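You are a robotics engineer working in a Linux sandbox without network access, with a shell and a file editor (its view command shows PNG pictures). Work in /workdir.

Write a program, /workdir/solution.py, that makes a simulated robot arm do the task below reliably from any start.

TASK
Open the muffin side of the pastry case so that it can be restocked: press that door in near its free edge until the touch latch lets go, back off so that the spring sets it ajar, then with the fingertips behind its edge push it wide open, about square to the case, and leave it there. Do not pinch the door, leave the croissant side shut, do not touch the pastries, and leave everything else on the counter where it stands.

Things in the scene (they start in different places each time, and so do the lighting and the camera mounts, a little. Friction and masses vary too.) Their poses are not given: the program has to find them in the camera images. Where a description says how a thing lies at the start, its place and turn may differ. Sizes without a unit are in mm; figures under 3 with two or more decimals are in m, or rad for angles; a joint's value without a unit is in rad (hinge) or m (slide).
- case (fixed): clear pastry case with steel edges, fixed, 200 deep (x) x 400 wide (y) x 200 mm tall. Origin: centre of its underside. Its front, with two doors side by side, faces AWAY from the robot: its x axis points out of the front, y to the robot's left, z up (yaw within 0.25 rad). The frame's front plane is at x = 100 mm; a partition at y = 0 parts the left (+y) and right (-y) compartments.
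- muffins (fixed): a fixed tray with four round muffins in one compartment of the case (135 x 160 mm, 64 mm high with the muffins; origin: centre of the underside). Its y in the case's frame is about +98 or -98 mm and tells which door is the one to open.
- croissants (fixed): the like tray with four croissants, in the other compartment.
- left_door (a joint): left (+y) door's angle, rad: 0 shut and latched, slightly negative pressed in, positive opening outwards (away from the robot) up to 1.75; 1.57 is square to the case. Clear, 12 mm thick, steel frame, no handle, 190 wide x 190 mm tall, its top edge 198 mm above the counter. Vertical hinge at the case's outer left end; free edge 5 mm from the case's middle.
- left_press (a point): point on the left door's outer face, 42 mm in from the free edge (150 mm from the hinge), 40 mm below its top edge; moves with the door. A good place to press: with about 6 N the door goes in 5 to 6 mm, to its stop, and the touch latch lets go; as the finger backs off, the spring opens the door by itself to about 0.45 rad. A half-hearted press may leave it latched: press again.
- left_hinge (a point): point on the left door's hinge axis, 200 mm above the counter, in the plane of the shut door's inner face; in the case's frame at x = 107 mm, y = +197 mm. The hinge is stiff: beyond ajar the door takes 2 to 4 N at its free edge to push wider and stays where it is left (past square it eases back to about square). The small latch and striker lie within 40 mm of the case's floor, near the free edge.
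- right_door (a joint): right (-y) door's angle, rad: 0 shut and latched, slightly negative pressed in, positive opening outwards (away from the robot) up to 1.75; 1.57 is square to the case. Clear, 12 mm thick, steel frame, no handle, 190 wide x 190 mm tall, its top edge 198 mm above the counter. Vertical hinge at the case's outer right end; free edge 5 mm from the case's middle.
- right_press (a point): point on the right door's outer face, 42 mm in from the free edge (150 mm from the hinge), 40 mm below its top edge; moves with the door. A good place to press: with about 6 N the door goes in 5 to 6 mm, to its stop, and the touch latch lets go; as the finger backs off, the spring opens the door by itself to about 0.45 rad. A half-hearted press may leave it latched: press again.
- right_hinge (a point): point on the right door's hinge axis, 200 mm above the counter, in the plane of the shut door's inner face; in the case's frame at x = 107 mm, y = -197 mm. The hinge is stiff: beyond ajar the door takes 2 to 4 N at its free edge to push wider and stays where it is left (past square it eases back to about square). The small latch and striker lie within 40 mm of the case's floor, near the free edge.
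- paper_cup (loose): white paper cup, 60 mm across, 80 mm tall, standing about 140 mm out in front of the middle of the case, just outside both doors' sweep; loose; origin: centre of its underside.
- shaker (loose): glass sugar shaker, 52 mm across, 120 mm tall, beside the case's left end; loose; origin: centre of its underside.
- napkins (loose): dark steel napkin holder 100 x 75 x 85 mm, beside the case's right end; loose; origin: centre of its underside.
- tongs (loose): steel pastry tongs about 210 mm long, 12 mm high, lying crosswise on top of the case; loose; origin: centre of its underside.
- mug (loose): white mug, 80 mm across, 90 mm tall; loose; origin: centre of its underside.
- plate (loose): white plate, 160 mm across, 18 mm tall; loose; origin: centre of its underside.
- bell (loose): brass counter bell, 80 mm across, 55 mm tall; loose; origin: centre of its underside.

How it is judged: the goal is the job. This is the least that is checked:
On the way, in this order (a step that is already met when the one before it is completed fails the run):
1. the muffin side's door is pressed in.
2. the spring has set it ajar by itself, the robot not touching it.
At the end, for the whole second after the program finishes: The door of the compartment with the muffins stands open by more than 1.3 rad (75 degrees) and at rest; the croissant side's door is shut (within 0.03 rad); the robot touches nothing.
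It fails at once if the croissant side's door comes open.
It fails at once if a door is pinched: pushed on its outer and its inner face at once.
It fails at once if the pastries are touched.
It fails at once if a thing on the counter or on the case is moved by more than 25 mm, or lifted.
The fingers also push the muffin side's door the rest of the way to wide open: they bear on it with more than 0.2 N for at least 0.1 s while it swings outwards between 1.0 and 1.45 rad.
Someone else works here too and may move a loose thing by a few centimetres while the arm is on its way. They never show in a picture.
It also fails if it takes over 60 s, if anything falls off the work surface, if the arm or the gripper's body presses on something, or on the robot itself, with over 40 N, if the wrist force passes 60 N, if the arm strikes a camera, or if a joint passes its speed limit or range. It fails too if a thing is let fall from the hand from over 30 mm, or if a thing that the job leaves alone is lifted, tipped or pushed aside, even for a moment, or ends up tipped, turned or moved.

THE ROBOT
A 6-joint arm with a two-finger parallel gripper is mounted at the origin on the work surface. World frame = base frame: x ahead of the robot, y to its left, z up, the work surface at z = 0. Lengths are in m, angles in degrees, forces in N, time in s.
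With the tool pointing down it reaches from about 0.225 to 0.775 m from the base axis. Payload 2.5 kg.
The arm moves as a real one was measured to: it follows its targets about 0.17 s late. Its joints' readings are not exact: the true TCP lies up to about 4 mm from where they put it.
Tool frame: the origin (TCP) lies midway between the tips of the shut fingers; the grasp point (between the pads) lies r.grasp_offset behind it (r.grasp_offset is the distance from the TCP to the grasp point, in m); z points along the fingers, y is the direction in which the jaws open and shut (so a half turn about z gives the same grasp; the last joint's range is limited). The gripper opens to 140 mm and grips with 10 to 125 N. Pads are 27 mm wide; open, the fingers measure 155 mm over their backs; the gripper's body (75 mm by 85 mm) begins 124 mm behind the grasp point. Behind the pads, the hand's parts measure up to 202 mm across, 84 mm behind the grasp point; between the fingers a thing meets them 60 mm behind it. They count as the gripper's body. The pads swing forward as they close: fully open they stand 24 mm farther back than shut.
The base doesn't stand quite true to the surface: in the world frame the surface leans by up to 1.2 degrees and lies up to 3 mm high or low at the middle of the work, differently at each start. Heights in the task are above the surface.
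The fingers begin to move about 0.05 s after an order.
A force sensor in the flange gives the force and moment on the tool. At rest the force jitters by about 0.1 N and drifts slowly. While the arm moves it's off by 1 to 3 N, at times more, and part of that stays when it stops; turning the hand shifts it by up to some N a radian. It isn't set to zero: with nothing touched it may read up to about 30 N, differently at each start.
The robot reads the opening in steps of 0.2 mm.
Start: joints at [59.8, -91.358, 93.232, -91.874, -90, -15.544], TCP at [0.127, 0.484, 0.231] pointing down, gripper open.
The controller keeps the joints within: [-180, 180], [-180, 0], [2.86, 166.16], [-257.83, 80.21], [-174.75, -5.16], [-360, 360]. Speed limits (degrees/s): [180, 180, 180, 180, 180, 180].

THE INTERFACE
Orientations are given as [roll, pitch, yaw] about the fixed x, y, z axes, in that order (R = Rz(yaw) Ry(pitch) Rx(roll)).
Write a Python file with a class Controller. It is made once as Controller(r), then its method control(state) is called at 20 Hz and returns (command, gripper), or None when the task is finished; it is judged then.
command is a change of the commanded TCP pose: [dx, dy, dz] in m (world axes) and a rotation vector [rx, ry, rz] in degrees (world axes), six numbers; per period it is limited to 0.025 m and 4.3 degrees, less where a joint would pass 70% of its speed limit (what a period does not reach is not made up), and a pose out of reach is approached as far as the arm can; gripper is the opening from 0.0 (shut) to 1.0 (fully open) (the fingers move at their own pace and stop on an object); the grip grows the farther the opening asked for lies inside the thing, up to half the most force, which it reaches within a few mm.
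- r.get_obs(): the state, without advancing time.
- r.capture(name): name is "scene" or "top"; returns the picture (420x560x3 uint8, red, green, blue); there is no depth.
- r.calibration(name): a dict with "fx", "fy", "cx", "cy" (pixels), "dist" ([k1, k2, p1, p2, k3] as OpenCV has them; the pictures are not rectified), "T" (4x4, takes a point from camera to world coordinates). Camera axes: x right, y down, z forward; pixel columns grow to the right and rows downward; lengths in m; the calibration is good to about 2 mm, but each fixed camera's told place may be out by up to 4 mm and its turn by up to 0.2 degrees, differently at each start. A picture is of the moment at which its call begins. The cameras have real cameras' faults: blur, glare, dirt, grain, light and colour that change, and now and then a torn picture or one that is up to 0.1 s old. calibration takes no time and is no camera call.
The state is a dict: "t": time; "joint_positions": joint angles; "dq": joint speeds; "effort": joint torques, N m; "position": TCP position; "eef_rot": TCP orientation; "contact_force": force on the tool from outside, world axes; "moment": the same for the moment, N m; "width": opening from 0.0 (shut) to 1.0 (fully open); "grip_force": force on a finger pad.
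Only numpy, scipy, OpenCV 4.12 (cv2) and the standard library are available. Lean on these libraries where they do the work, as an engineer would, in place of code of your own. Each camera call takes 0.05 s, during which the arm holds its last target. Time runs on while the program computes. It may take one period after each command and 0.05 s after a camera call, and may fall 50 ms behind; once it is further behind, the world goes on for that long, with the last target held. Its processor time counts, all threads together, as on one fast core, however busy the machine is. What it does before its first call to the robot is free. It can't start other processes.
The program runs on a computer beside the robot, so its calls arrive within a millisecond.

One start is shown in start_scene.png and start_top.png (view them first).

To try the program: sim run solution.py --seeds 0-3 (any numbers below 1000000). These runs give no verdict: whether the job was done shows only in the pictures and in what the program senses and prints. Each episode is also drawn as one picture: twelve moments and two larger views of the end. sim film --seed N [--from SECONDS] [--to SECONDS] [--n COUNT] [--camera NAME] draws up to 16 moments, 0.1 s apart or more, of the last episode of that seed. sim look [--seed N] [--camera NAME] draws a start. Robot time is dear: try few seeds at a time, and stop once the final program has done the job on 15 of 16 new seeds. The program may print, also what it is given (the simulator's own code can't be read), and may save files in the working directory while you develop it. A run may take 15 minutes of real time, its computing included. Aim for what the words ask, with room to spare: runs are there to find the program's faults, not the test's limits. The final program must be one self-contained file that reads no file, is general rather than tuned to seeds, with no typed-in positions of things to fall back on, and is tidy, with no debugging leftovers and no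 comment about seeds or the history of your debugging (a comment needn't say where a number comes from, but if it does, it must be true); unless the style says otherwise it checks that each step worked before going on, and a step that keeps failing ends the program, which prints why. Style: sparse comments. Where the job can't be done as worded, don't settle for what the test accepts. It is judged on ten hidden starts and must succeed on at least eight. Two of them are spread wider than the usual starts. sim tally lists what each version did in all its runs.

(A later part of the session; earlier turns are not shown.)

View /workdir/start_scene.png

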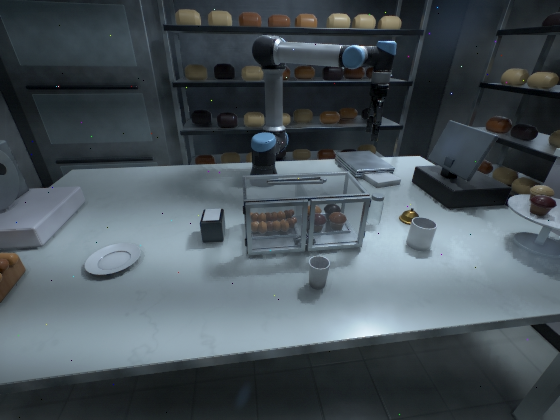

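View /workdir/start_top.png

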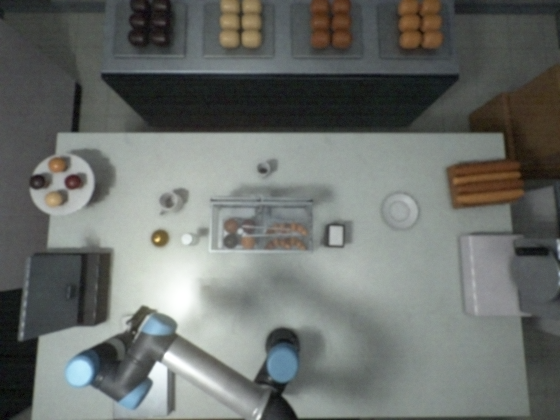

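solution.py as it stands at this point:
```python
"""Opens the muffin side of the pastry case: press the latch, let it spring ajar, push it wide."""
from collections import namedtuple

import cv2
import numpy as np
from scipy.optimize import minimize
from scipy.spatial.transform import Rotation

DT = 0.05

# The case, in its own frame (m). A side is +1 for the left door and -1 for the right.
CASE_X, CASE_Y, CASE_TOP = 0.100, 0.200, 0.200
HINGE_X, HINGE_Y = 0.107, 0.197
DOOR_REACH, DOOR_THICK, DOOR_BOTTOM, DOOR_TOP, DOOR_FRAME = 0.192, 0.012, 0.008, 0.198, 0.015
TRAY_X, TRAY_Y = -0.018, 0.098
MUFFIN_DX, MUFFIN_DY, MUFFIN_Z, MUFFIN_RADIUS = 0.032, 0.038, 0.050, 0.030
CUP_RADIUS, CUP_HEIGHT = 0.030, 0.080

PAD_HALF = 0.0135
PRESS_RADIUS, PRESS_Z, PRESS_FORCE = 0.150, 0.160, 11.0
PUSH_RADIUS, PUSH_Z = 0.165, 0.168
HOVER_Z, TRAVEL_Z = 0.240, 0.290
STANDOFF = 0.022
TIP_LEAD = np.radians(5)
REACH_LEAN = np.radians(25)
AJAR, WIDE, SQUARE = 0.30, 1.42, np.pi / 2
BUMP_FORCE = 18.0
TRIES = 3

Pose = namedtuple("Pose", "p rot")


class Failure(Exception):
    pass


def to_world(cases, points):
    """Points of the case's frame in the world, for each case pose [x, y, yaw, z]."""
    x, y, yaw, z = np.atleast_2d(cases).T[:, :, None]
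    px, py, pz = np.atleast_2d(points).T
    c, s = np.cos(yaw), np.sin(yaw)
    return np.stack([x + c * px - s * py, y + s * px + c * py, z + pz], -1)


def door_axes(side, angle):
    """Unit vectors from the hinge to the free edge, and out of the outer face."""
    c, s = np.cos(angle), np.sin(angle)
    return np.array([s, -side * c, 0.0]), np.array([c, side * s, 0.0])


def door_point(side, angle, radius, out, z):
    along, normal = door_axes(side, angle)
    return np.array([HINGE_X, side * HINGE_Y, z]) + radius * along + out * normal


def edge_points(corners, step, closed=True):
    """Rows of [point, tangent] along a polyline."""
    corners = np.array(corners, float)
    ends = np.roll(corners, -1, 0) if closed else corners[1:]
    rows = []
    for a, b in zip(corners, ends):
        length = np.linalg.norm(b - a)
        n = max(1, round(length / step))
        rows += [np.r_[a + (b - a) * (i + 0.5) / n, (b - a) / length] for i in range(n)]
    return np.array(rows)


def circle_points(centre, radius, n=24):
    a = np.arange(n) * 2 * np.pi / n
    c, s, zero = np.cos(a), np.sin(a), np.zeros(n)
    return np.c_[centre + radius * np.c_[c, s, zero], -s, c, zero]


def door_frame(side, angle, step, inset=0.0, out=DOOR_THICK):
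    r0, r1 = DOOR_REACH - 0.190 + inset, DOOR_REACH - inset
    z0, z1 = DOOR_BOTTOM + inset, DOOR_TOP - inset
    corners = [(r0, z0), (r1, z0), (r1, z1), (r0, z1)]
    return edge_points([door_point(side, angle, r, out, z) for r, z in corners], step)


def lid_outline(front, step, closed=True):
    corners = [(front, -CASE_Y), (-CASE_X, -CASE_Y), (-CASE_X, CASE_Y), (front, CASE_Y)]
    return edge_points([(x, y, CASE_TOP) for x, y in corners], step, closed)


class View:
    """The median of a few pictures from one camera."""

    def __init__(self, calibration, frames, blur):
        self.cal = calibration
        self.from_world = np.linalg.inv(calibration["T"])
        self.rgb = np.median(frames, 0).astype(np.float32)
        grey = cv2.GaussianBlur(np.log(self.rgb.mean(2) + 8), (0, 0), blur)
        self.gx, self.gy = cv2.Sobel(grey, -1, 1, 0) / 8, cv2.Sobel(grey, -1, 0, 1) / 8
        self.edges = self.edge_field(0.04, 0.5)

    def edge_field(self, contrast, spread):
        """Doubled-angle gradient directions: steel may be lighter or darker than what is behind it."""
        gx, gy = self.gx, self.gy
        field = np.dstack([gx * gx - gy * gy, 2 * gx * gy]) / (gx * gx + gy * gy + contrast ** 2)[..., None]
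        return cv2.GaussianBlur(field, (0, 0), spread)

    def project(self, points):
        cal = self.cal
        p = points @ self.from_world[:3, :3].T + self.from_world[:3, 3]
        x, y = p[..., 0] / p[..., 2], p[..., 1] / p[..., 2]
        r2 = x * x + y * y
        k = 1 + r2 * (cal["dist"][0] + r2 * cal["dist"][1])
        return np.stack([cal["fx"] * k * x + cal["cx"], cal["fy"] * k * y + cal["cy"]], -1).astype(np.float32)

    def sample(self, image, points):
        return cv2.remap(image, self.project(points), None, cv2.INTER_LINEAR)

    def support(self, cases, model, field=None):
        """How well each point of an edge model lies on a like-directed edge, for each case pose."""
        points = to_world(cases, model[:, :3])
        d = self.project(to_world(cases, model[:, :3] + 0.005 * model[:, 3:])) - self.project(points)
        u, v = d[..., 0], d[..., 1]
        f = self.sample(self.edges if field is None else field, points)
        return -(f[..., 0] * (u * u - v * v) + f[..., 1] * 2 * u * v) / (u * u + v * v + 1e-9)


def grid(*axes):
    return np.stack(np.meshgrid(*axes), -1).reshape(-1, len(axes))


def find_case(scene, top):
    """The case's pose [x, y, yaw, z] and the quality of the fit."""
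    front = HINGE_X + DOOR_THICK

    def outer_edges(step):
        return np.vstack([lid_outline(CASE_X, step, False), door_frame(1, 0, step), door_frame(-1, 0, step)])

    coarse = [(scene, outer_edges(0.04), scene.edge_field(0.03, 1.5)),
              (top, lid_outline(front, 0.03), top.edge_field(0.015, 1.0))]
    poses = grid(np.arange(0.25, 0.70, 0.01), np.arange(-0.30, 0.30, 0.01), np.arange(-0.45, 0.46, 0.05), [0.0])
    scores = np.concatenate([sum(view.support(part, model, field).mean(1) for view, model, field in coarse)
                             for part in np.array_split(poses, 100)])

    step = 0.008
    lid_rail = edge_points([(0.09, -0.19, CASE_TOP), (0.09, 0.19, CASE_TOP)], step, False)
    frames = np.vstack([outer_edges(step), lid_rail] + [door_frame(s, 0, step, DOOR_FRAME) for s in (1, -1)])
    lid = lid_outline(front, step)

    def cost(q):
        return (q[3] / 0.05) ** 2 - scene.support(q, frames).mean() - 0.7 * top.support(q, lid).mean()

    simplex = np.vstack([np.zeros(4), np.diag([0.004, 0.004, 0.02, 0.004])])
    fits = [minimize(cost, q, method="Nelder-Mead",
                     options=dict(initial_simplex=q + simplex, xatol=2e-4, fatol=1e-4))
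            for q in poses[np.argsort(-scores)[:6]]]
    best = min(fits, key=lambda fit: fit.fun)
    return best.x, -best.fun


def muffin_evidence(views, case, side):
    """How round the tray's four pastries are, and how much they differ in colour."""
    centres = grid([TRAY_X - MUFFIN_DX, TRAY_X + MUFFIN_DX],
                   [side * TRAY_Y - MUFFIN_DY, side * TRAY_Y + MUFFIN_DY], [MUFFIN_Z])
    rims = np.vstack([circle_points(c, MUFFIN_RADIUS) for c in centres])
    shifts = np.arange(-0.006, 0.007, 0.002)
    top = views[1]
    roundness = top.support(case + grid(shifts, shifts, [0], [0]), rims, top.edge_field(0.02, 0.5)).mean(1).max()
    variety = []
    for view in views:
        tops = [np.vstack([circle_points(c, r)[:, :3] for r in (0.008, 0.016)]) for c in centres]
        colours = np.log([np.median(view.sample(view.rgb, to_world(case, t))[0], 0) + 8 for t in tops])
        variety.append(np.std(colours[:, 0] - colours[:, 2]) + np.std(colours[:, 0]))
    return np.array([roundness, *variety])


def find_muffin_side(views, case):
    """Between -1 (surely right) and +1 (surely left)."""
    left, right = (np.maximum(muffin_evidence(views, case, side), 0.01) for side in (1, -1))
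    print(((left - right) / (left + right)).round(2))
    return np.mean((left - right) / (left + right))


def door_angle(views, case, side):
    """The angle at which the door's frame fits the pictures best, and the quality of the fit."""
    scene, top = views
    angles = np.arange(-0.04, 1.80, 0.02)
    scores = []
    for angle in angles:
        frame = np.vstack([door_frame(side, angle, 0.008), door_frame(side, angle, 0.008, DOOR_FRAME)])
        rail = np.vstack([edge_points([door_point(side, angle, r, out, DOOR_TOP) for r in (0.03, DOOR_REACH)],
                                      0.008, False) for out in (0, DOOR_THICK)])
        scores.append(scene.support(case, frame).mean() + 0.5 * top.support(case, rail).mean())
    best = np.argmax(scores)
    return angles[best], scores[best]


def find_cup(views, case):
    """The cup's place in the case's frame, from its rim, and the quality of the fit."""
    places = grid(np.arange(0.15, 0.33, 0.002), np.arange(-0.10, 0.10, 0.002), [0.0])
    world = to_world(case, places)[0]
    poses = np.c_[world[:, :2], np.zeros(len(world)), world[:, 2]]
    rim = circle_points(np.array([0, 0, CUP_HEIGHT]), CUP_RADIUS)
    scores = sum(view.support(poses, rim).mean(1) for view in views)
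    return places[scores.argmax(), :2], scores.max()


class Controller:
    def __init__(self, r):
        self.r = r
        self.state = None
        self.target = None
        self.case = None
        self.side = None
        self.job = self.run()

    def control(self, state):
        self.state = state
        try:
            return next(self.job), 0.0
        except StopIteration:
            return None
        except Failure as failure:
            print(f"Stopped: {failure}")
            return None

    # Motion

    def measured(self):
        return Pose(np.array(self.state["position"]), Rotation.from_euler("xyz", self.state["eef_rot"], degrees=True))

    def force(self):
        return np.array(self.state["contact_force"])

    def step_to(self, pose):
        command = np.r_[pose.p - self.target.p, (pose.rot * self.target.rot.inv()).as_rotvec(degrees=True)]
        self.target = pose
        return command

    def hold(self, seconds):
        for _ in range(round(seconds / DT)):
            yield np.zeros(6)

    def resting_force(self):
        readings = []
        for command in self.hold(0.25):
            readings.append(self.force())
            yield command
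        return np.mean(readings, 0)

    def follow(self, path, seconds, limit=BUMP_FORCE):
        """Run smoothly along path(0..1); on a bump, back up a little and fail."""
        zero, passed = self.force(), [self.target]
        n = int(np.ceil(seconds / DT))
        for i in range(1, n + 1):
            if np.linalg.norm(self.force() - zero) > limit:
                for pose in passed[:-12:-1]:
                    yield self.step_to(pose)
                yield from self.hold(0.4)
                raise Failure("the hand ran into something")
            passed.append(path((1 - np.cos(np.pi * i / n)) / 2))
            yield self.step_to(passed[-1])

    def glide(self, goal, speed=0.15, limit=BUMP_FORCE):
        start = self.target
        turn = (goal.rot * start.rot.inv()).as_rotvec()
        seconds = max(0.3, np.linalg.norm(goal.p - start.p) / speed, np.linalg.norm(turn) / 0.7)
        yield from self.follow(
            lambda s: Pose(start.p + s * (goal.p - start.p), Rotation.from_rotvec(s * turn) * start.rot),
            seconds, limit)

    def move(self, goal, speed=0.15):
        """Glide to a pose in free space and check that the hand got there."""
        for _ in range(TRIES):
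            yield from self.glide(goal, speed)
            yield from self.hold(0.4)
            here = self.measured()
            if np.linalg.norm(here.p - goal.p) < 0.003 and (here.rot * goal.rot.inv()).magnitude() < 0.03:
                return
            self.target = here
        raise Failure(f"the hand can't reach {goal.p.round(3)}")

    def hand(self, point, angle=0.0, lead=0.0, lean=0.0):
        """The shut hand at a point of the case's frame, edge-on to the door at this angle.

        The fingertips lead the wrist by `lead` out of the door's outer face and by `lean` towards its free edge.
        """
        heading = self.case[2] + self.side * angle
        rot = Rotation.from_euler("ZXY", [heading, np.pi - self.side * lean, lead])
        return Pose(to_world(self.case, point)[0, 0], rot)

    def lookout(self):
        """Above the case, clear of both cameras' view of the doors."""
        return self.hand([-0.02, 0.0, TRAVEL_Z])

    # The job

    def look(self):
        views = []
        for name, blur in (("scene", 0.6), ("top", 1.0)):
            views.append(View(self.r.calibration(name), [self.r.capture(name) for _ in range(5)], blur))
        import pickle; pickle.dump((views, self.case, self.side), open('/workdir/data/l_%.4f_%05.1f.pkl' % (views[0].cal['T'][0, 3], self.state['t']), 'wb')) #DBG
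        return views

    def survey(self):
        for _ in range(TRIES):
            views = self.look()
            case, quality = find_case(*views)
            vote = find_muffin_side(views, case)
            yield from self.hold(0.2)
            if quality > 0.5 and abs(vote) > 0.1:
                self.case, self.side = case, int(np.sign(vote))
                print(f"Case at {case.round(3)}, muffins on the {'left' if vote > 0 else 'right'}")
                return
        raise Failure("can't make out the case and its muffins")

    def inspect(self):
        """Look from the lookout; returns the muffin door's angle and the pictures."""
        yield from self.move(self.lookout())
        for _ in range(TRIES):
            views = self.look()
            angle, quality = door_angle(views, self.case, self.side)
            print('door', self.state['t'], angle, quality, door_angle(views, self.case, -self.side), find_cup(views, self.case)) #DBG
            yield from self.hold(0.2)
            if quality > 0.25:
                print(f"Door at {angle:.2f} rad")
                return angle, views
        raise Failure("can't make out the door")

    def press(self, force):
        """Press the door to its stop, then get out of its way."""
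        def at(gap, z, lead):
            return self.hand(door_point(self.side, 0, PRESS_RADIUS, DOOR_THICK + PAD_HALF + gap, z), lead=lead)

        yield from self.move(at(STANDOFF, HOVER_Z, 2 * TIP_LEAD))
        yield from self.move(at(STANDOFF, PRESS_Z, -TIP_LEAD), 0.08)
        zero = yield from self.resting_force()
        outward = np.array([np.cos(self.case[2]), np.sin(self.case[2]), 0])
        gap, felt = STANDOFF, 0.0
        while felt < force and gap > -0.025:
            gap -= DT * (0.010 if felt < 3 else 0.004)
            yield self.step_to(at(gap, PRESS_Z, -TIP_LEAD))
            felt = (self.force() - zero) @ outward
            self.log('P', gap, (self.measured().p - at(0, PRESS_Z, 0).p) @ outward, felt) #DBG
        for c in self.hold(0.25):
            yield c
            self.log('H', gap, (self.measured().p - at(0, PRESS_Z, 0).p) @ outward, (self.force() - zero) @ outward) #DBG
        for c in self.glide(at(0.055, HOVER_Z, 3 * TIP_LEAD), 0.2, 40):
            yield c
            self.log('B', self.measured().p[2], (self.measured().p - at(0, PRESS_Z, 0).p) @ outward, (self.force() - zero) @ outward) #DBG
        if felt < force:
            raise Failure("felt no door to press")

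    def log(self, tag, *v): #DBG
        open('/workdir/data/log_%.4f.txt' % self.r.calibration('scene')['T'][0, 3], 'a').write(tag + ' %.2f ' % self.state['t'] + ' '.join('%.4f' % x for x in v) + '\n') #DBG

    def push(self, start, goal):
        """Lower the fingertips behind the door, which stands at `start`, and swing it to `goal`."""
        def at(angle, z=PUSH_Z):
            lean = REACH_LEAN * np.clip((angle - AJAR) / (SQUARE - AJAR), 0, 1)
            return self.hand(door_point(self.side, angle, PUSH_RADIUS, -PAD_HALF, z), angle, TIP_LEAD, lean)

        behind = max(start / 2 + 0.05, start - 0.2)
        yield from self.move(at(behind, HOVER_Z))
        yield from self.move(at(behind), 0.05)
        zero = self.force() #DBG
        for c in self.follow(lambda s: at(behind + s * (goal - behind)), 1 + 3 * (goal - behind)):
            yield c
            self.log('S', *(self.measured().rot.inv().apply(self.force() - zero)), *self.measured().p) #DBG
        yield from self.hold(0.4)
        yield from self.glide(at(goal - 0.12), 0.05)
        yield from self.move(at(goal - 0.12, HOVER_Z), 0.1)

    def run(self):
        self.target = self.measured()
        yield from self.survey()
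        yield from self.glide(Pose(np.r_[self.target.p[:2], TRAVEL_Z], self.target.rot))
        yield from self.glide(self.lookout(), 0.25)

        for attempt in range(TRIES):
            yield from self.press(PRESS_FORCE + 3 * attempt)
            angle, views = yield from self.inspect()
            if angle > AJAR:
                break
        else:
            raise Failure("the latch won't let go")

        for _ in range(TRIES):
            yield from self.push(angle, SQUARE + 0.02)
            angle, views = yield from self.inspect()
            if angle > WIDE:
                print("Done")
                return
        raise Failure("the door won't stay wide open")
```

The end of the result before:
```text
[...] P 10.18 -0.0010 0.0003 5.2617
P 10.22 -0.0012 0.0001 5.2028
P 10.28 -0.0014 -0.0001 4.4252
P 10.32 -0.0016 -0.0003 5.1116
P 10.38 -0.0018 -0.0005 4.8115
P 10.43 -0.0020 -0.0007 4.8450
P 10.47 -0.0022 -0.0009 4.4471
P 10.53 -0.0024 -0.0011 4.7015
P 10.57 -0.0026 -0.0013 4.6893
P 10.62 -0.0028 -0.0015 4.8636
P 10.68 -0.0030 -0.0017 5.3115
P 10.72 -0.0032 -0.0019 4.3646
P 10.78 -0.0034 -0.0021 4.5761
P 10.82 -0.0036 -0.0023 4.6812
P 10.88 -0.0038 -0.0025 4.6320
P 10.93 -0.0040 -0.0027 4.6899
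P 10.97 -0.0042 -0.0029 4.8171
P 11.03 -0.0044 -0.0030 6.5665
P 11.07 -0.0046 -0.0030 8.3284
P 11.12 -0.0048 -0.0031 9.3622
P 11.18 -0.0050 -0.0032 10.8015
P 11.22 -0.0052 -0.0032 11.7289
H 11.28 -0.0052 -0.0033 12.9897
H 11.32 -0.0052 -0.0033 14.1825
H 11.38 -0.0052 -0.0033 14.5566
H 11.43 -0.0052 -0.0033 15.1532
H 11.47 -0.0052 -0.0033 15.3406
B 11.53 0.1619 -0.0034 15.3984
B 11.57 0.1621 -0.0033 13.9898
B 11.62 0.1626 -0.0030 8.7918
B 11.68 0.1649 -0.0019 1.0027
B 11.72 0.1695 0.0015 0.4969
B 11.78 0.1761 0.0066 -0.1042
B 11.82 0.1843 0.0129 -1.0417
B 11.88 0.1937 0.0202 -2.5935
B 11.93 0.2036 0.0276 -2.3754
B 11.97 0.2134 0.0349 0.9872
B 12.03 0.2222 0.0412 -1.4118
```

```bash
cd /workdir; sim film --seed 4 --from 11.5 --to 12.6 --n 12 --camera top; sim film --seed 4 --from 11.5 --to 12.6 --n 12 --camera side; sim tally
```

View /workdir/pics/part_0_4.png

```text
picture: /workdir/pics/part_1_4.png
version 1, grab.py: 4 runs, on seeds 0-3; peak wrist force 0 N, highest fall 0 mm, largest shift of a thing to be left alone 0 mm
version 2, grab.py: 12 runs, on seeds 4-15; peak wrist force 0 N, highest fall 0 mm, largest shift of a thing to be left alone 0 mm
version 3, solution.py as it stands: 2 runs, on seeds 3-4; peak wrist force 18 N, highest fall 0 mm, largest shift of a thing to be left alone 0 mm
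refused: cameras: scene, top
```

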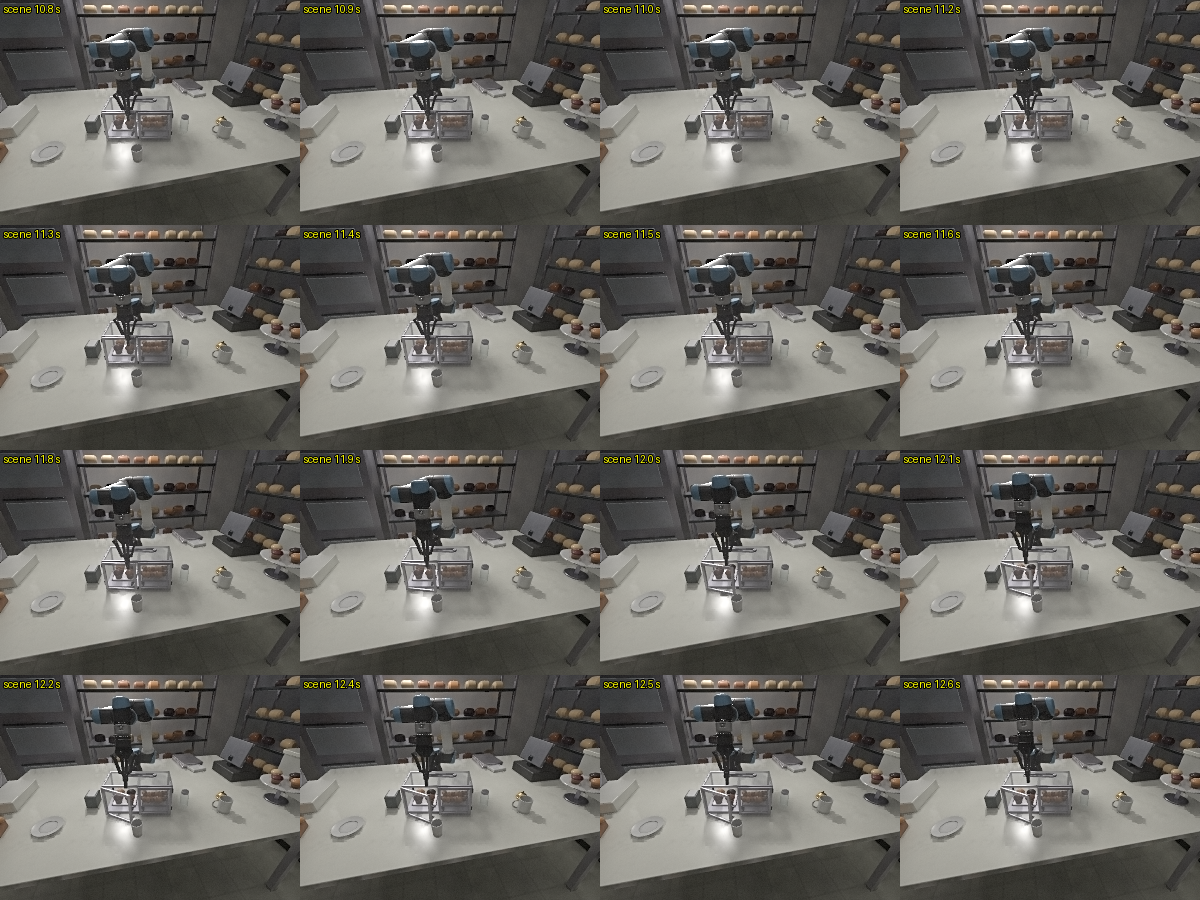

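```bash
cd /workdir; python3 - <<'E'
s=open('solution.py').read()
s=''.join(l for l in s.splitlines(True) if '#DBG' not in l)
def rep(a,b):
    global s
    assert s.count(a)==1,a
    s=s.replace(a,b)
rep("    print(((left - right) / (left + right)).round(2))\n","")
rep("""        for c in self.hold(0.25):
            yield c
        for c in self.glide(at(0.055, HOVER_Z, 3 * TIP_LEAD), 0.2, 40):
            yield c
""","""        yield from self.hold(0.25)
        yield from self.glide(at(0.055, HOVER_Z, 3 * TIP_LEAD), 0.2, limit=force + BUMP_FORCE)
""")
rep("""        for c in self.follow(lambda s: at(behind + s * (goal - behind)), 1 + 3 * (goal - behind)):
            yield c
""","""        yield from self.follow(lambda s: at(behind + s * (goal - behind)), 1 + 2.5 * (goal - behind))
""")
rep("""door to press")


""","""door to press")

""")
rep("AJAR, WIDE, SQUARE = 0.30, 1.42, np.pi / 2","SHUT, AJAR, WIDE, SQUARE = 0.15, 0.30, 1.42, np.pi / 2")
rep("""        yield from self.move(at(STANDOFF, HOVER_Z, 2 * TIP_LEAD))
""","""        # While high up, the wrist hangs back over the case to stay within reach.
        yield from self.move(at(STANDOFF, HOVER_Z, 2 * TIP_LEAD))
""")
rep("""            lean = REACH_LEAN""","""            # The hand leans as the door swings away, to keep the wrist within reach.
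            lean = REACH_LEAN""")
rep("""    def run(self):""","""    def check_sweep(self, views):
        \"\"\"The cup is too light to feel, so look whether it has been moved into the door's way.\"\"\"
        cup, quality = find_cup(views, self.case)
        clearance = np.linalg.norm(cup - [HINGE_X, self.side * HINGE_Y]) - DOOR_REACH - CUP_RADIUS
        if quality > 0.7 and clearance < -0.004:
            raise Failure("the paper cup stands in the door's way")

    def run(self):""")
rep("""            if angle > AJAR:
                break
        else:
            raise Failure("the latch won't let go")

        for _""","""            if angle > SHUT:
                break
        else:
            raise Failure("the latch won't let go")
        if angle < AJAR:
            raise Failure("the door is not far enough ajar for the fingers")
        self.check_sweep(views)

        for _""")
rep("""            if angle > WIDE:
                print("Done")
                return
        raise Failure("the door won't stay wide open")
""","""            if angle > WIDE:
                break
            if angle < AJAR:
                raise Failure("the door has swung shut")
        else:
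            raise Failure("the door won't stay wide open")
        if door_angle(views, self.case, -self.side)[0] > AJAR:
            raise Failure("the croissant door looks open")
        print("Done")
""")
open('solution.py','w').write(s)
E
cat > t2.py <<'E'
from solution import *
import itertools
def stretch(P):
    z=P.rot.apply([0,0,1]);w=P.p-z*.244-z*.0996*0
    w=P.p-z*(.144+.0996)
    r=np.hypot(*w[:2]);a=np.arctan2(w[1],w[0])-np.arcsin(.1333/r)
    n=np.array([-np.sin(a),np.cos(a),0]);d=np.cross(n,z);d/=np.linalg.norm(d)
    return w,n,z
def st(P):
    z=P.rot.apply([0,0,1]);w=P.p-z*(.2437+.0996)
    r=np.hypot(*w[:2]);a=np.arctan2(w[1],w[0])-np.arcsin(.1333/r)
    e=np.array([np.cos(a),np.sin(a),0]);n=np.array([-np.sin(a),np.cos(a),0]);d=np.cross(n,z);d/=np.linalg.norm(d)
    d*=np.sign(d@e)
    return w,e,d
def S(P):
    # wrist centre lies one tool length (plus flange) behind the TCP
    z=P.rot.apply([0,0,1]);w=P.p-z*.2437
    r=np.hypot(*w[:2]);a=np.arctan2(w[1],w[0])-np.arcsin(.1333/r)
    n=np.array([-np.sin(a),np.cos(a),0]);d=np.cross(z,n);d/=np.linalg.norm(d)
    return w,n,d
def reach(P):
    z=P.rot.apply([0,0,1]);w=P.p-z*.3433
    r=np.hypot(*w[:2]);a=np.arctan2(w[1],w[0])-np.arcsin(.1333/r)
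    e=np.array([np.cos(a),np.sin(a),0]);n=np.array([-np.sin(a),np.cos(a),0]);d=np.cross(n,z);d/=np.linalg.norm(d);d*=np.sign(d@e)
    u=w-.0997*d-.1333*n-[0,0,.1625];return np.linalg.norm(u)
print('start',reach(Pose(np.array([.1265,.4837,.2312]),Rotation.from_euler('xyz',[180,0,75],degrees=True))),np.sqrt(.425**2+.3922**2+2*.425*.3922*np.cos(np.radians(93.23))))
c=Controller(None)
for x in(.36,.54,.58,.61):
    res={}
    for y,yaw,side in itertools.product((-.18,0,.18),(-.3,0,.3),(1,-1)):
        c.case=np.array([x,y,yaw,0.]);c.side=side
        pa=lambda g,z,l:c.hand(door_point(side,0,PRESS_RADIUS,DOOR_THICK+PAD_HALF+g,z),lead=l)
        at=lambda a,z:c.hand(door_point(side,a,PUSH_RADIUS,-PAD_HALF,z),a,TIP_LEAD,REACH_LEAN*np.clip((a-AJAR)/(SQUARE-AJAR),0,1))
        for k,P in dict(look=c.lookout(),hov=pa(STANDOFF,HOVER_Z,2*TIP_LEAD),low=pa(STANDOFF,PRESS_Z,-TIP_LEAD),back=pa(.055,HOVER_Z,3*TIP_LEAD),ins=at(.28,HOVER_Z),p7=at(.7,PUSH_Z),p11=at(1.1,PUSH_Z),p16=at(1.59,PUSH_Z),out=at(1.47,HOVER_Z)).items(): res.setdefault(k,[]).append(reach(P))
    print(x,{k:round(float(max(v)),3) for k,v in res.items()})
E
python3 t2.py; sim run solution.py --seeds 100-103
```

```text
start 0.561959241353707 0.5618383641968618
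0.36 {'look': 0.54, 'hov': 0.562, 'low': 0.591, 'back': 0.556, 'ins': 0.573, 'p7': 0.567, 'p11': 0.582, 'p16': 0.569, 'out': 0.614}
0.54 {'look': 0.642, 'hov': 0.692, 'low': 0.736, 'back': 0.688, 'ins': 0.703, 'p7': 0.71, 'p11': 0.729, 'p16': 0.717, 'out': 0.753}
0.58 {'look': 0.669, 'hov': 0.723, 'low': 0.77, 'back': 0.72, 'ins': 0.735, 'p7': 0.745, 'p11': 0.763, 'p16': 0.752, 'out': 0.786}
0.61 {'look': 0.691, 'hov': 0.748, 'low': 0.796, 'back': 0.745, 'ins': 0.759, 'p7': 0.771, 'p11': 0.79, 'p16': 0.778, 'out': 0.812}
seed 100: ran (29.28 s, 1.13 s of it while the program computed)
  peaks (forces smoothed over 0.04 s; joint_speed as a share of its limit): {'wrist_N': 18.02, 'joint_speed': 0.33}
  printed:
    Case at [ 0.464  0.032 -0.198  0.001], muffins on the left
    Door at 0.40 rad
    Door at 1.48 rad
    Done
seed 101: ran (28.46 s, 0.96 s of it while the program computed)
  peaks (forces smoothed over 0.04 s; joint_speed as a share of its limit): {'wrist_N': 15.65, 'joint_speed': 0.31}
  printed:
    Case at [ 0.547 -0.027  0.041 -0.007], muffins on the right
    Door at 0.56 rad
    Door at 1.58 rad
    Done
seed 102: ran (28.82 s, 1.12 s of it while the program computed)
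  peaks (forces smoothed over 0.04 s; joint_speed as a share of its limit): {'wrist_N': 16.6, 'joint_speed': 0.32}
  printed:
    Case at [ 0.512 -0.008 -0.102 -0.004], muffins on the right
    Door at 0.46 rad
    Door at 1.58 rad
    Done
seed 103: ran (29.86 s, 1.16 s of it while the program computed)
  peaks (forces smoothed over 0.04 s; joint_speed as a share of its limit): {'wrist_N': 18.16, 'joint_speed': 0.31}
  printed:
    Case at [ 0.524  0.001  0.173 -0.005], muffins on the left
    Door at 0.46 rad
    Door at 1.52 rad
    Done
seed 100 drawn, picture: /workdir/pics/film_22_100.png
seed 101 drawn, picture: /workdir/pics/film_22_101.png
seed 102 drawn, picture: /workdir/pics/film_22_102.png
seed 103 drawn, picture: /workdir/pics/film_22_103.png
4 run
```

View /workdir/pics/film_22_100.png

View /workdir/pics/film_22_101.png

```bash
cd /workdir; sim tally
```

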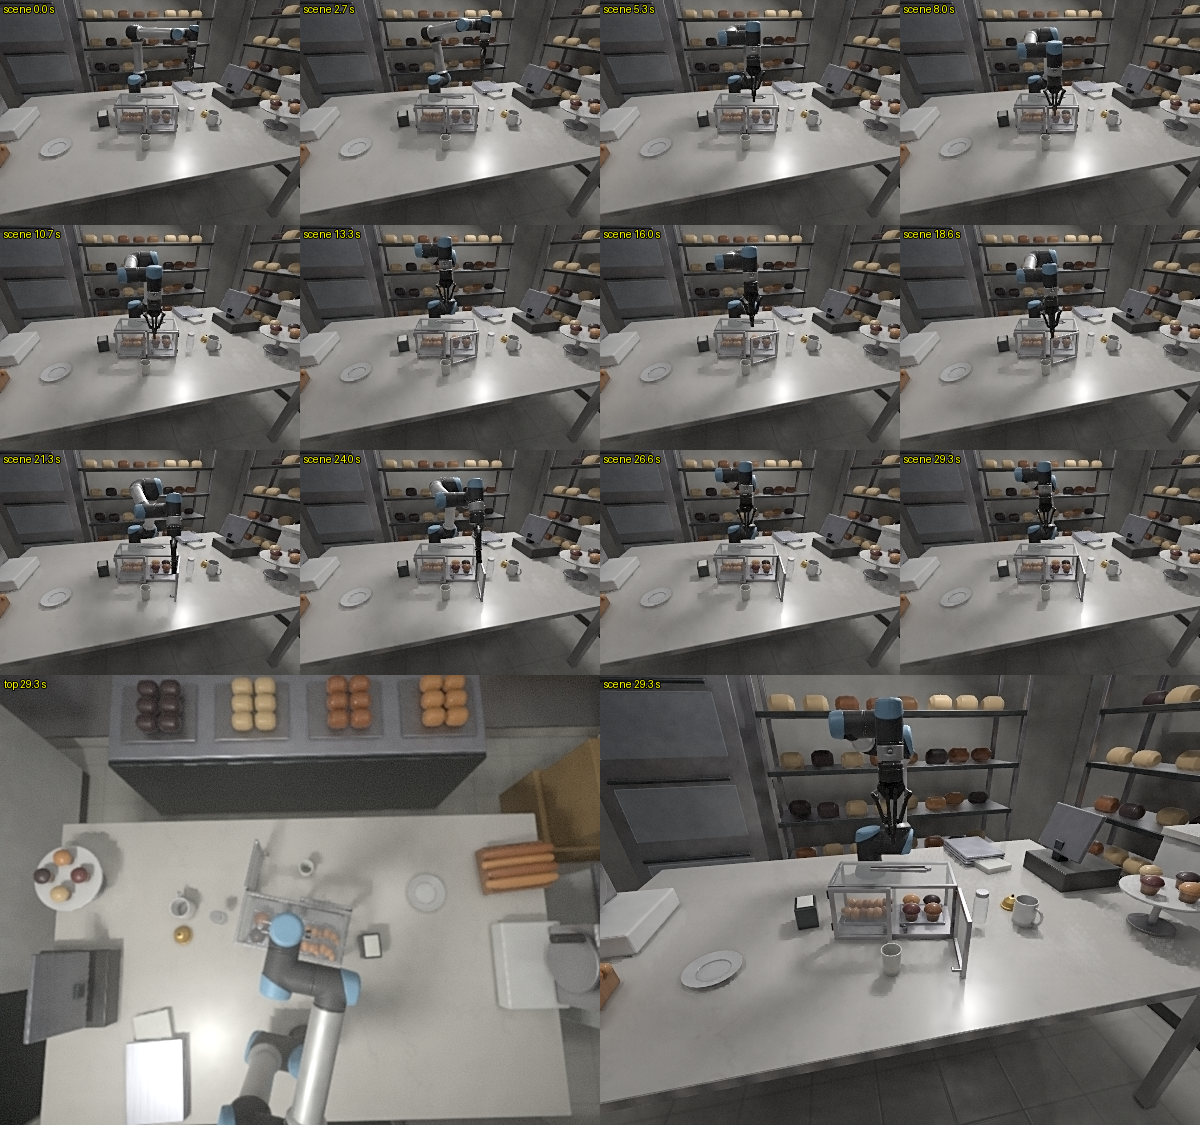

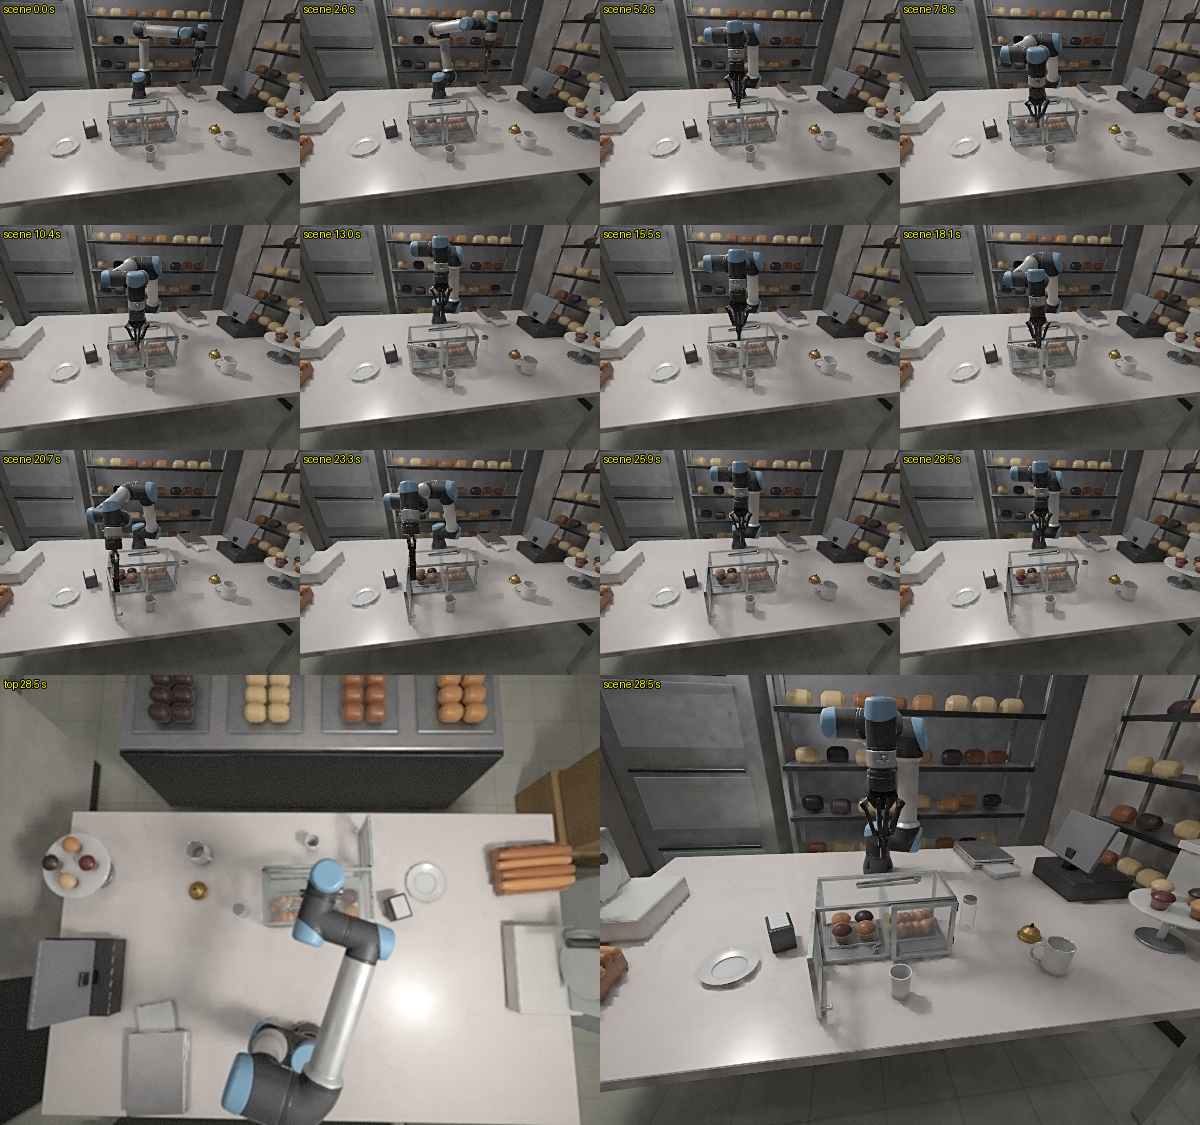

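```text
version 1, grab.py: 4 runs, on seeds 0-3; peak wrist force 0 N, highest fall 0 mm, largest shift of a thing to be left alone 0 mm
version 2, grab.py: 12 runs, on seeds 4-15; peak wrist force 0 N, highest fall 0 mm, largest shift of a thing to be left alone 0 mm
version 3, solution.py: 2 runs, on seeds 3-4; peak wrist force 18 N, highest fall 0 mm, largest shift of a thing to be left alone 0 mm
version 4, solution.py as it stands: 4 runs, on seeds 100-103; peak wrist force 18 N, highest fall 0 mm, largest shift of a thing to be left alone 0 mm
```

```bash
cd /workdir; python3 - <<'E'
import cv2,numpy as np
cv2.imwrite('a.png',np.vstack([np.hstack([cv2.resize(cv2.imread(f'pics/film_22_{s}.png')[800:960,210:410],None,fx=4,fy=4,interpolation=cv2.INTER_CUBIC) for s in p]) for p in((100,103),(101,102))]))
E
cat > t3.py <<'E'
from solution import *
import pickle,glob,sys,types
class U(pickle.Unpickler):
    def find_class(s,m,n): return View if n=='View' else super().find_class(m,n)
for f in sorted(glob.glob('data/l_*')):
    v,case,side=U(open(f,'rb')).load()
    if case is None: continue
    scene,top=v;A=np.arange(-.04,1.8,.02);a=[];b=[]
    for angle in A:
        frame = np.vstack([door_frame(side, angle, 0.008), door_frame(side, angle, 0.008, DOOR_FRAME)])
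        rail = np.vstack([edge_points([door_point(side, angle, r, out, DOOR_TOP) for r in (0.03, DOOR_REACH)],0.008, False) for out in (0, DOOR_THICK)])
        a.append(scene.support(case, frame).mean());b.append(top.support(case, rail).mean())
    a=np.array(a);b=np.array(b);s=a+.5*b;k=s.argmax()
    print(f,A[k].round(2),s[k].round(2),'far',s[abs(A-A[k])>.2].max().round(2),'scene',A[a.argmax()].round(2),'top',A[b.argmax()].round(2),s[max(0,k-6):k+7].round(2))
E
python3 t3.py
```

View /workdir/a.png

```text
data/l_1.3655_015.1.pkl 0.46 0.75 far 0.56 scene 0.44 top 0.5 [0.48 0.55 0.62 0.67 0.71 0.73 0.75 0.73 0.67 0.61 0.57 0.55 0.5 ]
data/l_1.3655_029.5.pkl 1.58 0.57 far 0.53 scene 1.5 top 1.66 [0.38 0.46 0.51 0.43 0.4  0.51 0.57 0.53 0.45 0.4  0.36 0.32 0.29]
data/l_1.3830_013.9.pkl 0.44 0.79 far 0.57 scene 0.44 top 0.5 [0.49 0.49 0.49 0.52 0.6  0.72 0.79 0.78 0.71 0.64 0.6  0.56 0.49]
data/l_1.3830_028.2.pkl 1.58 0.88 far 0.48 scene 1.56 top 1.62 [0.57 0.65 0.71 0.73 0.75 0.88 0.88 0.84 0.77 0.71 0.58 0.5  0.44]
```

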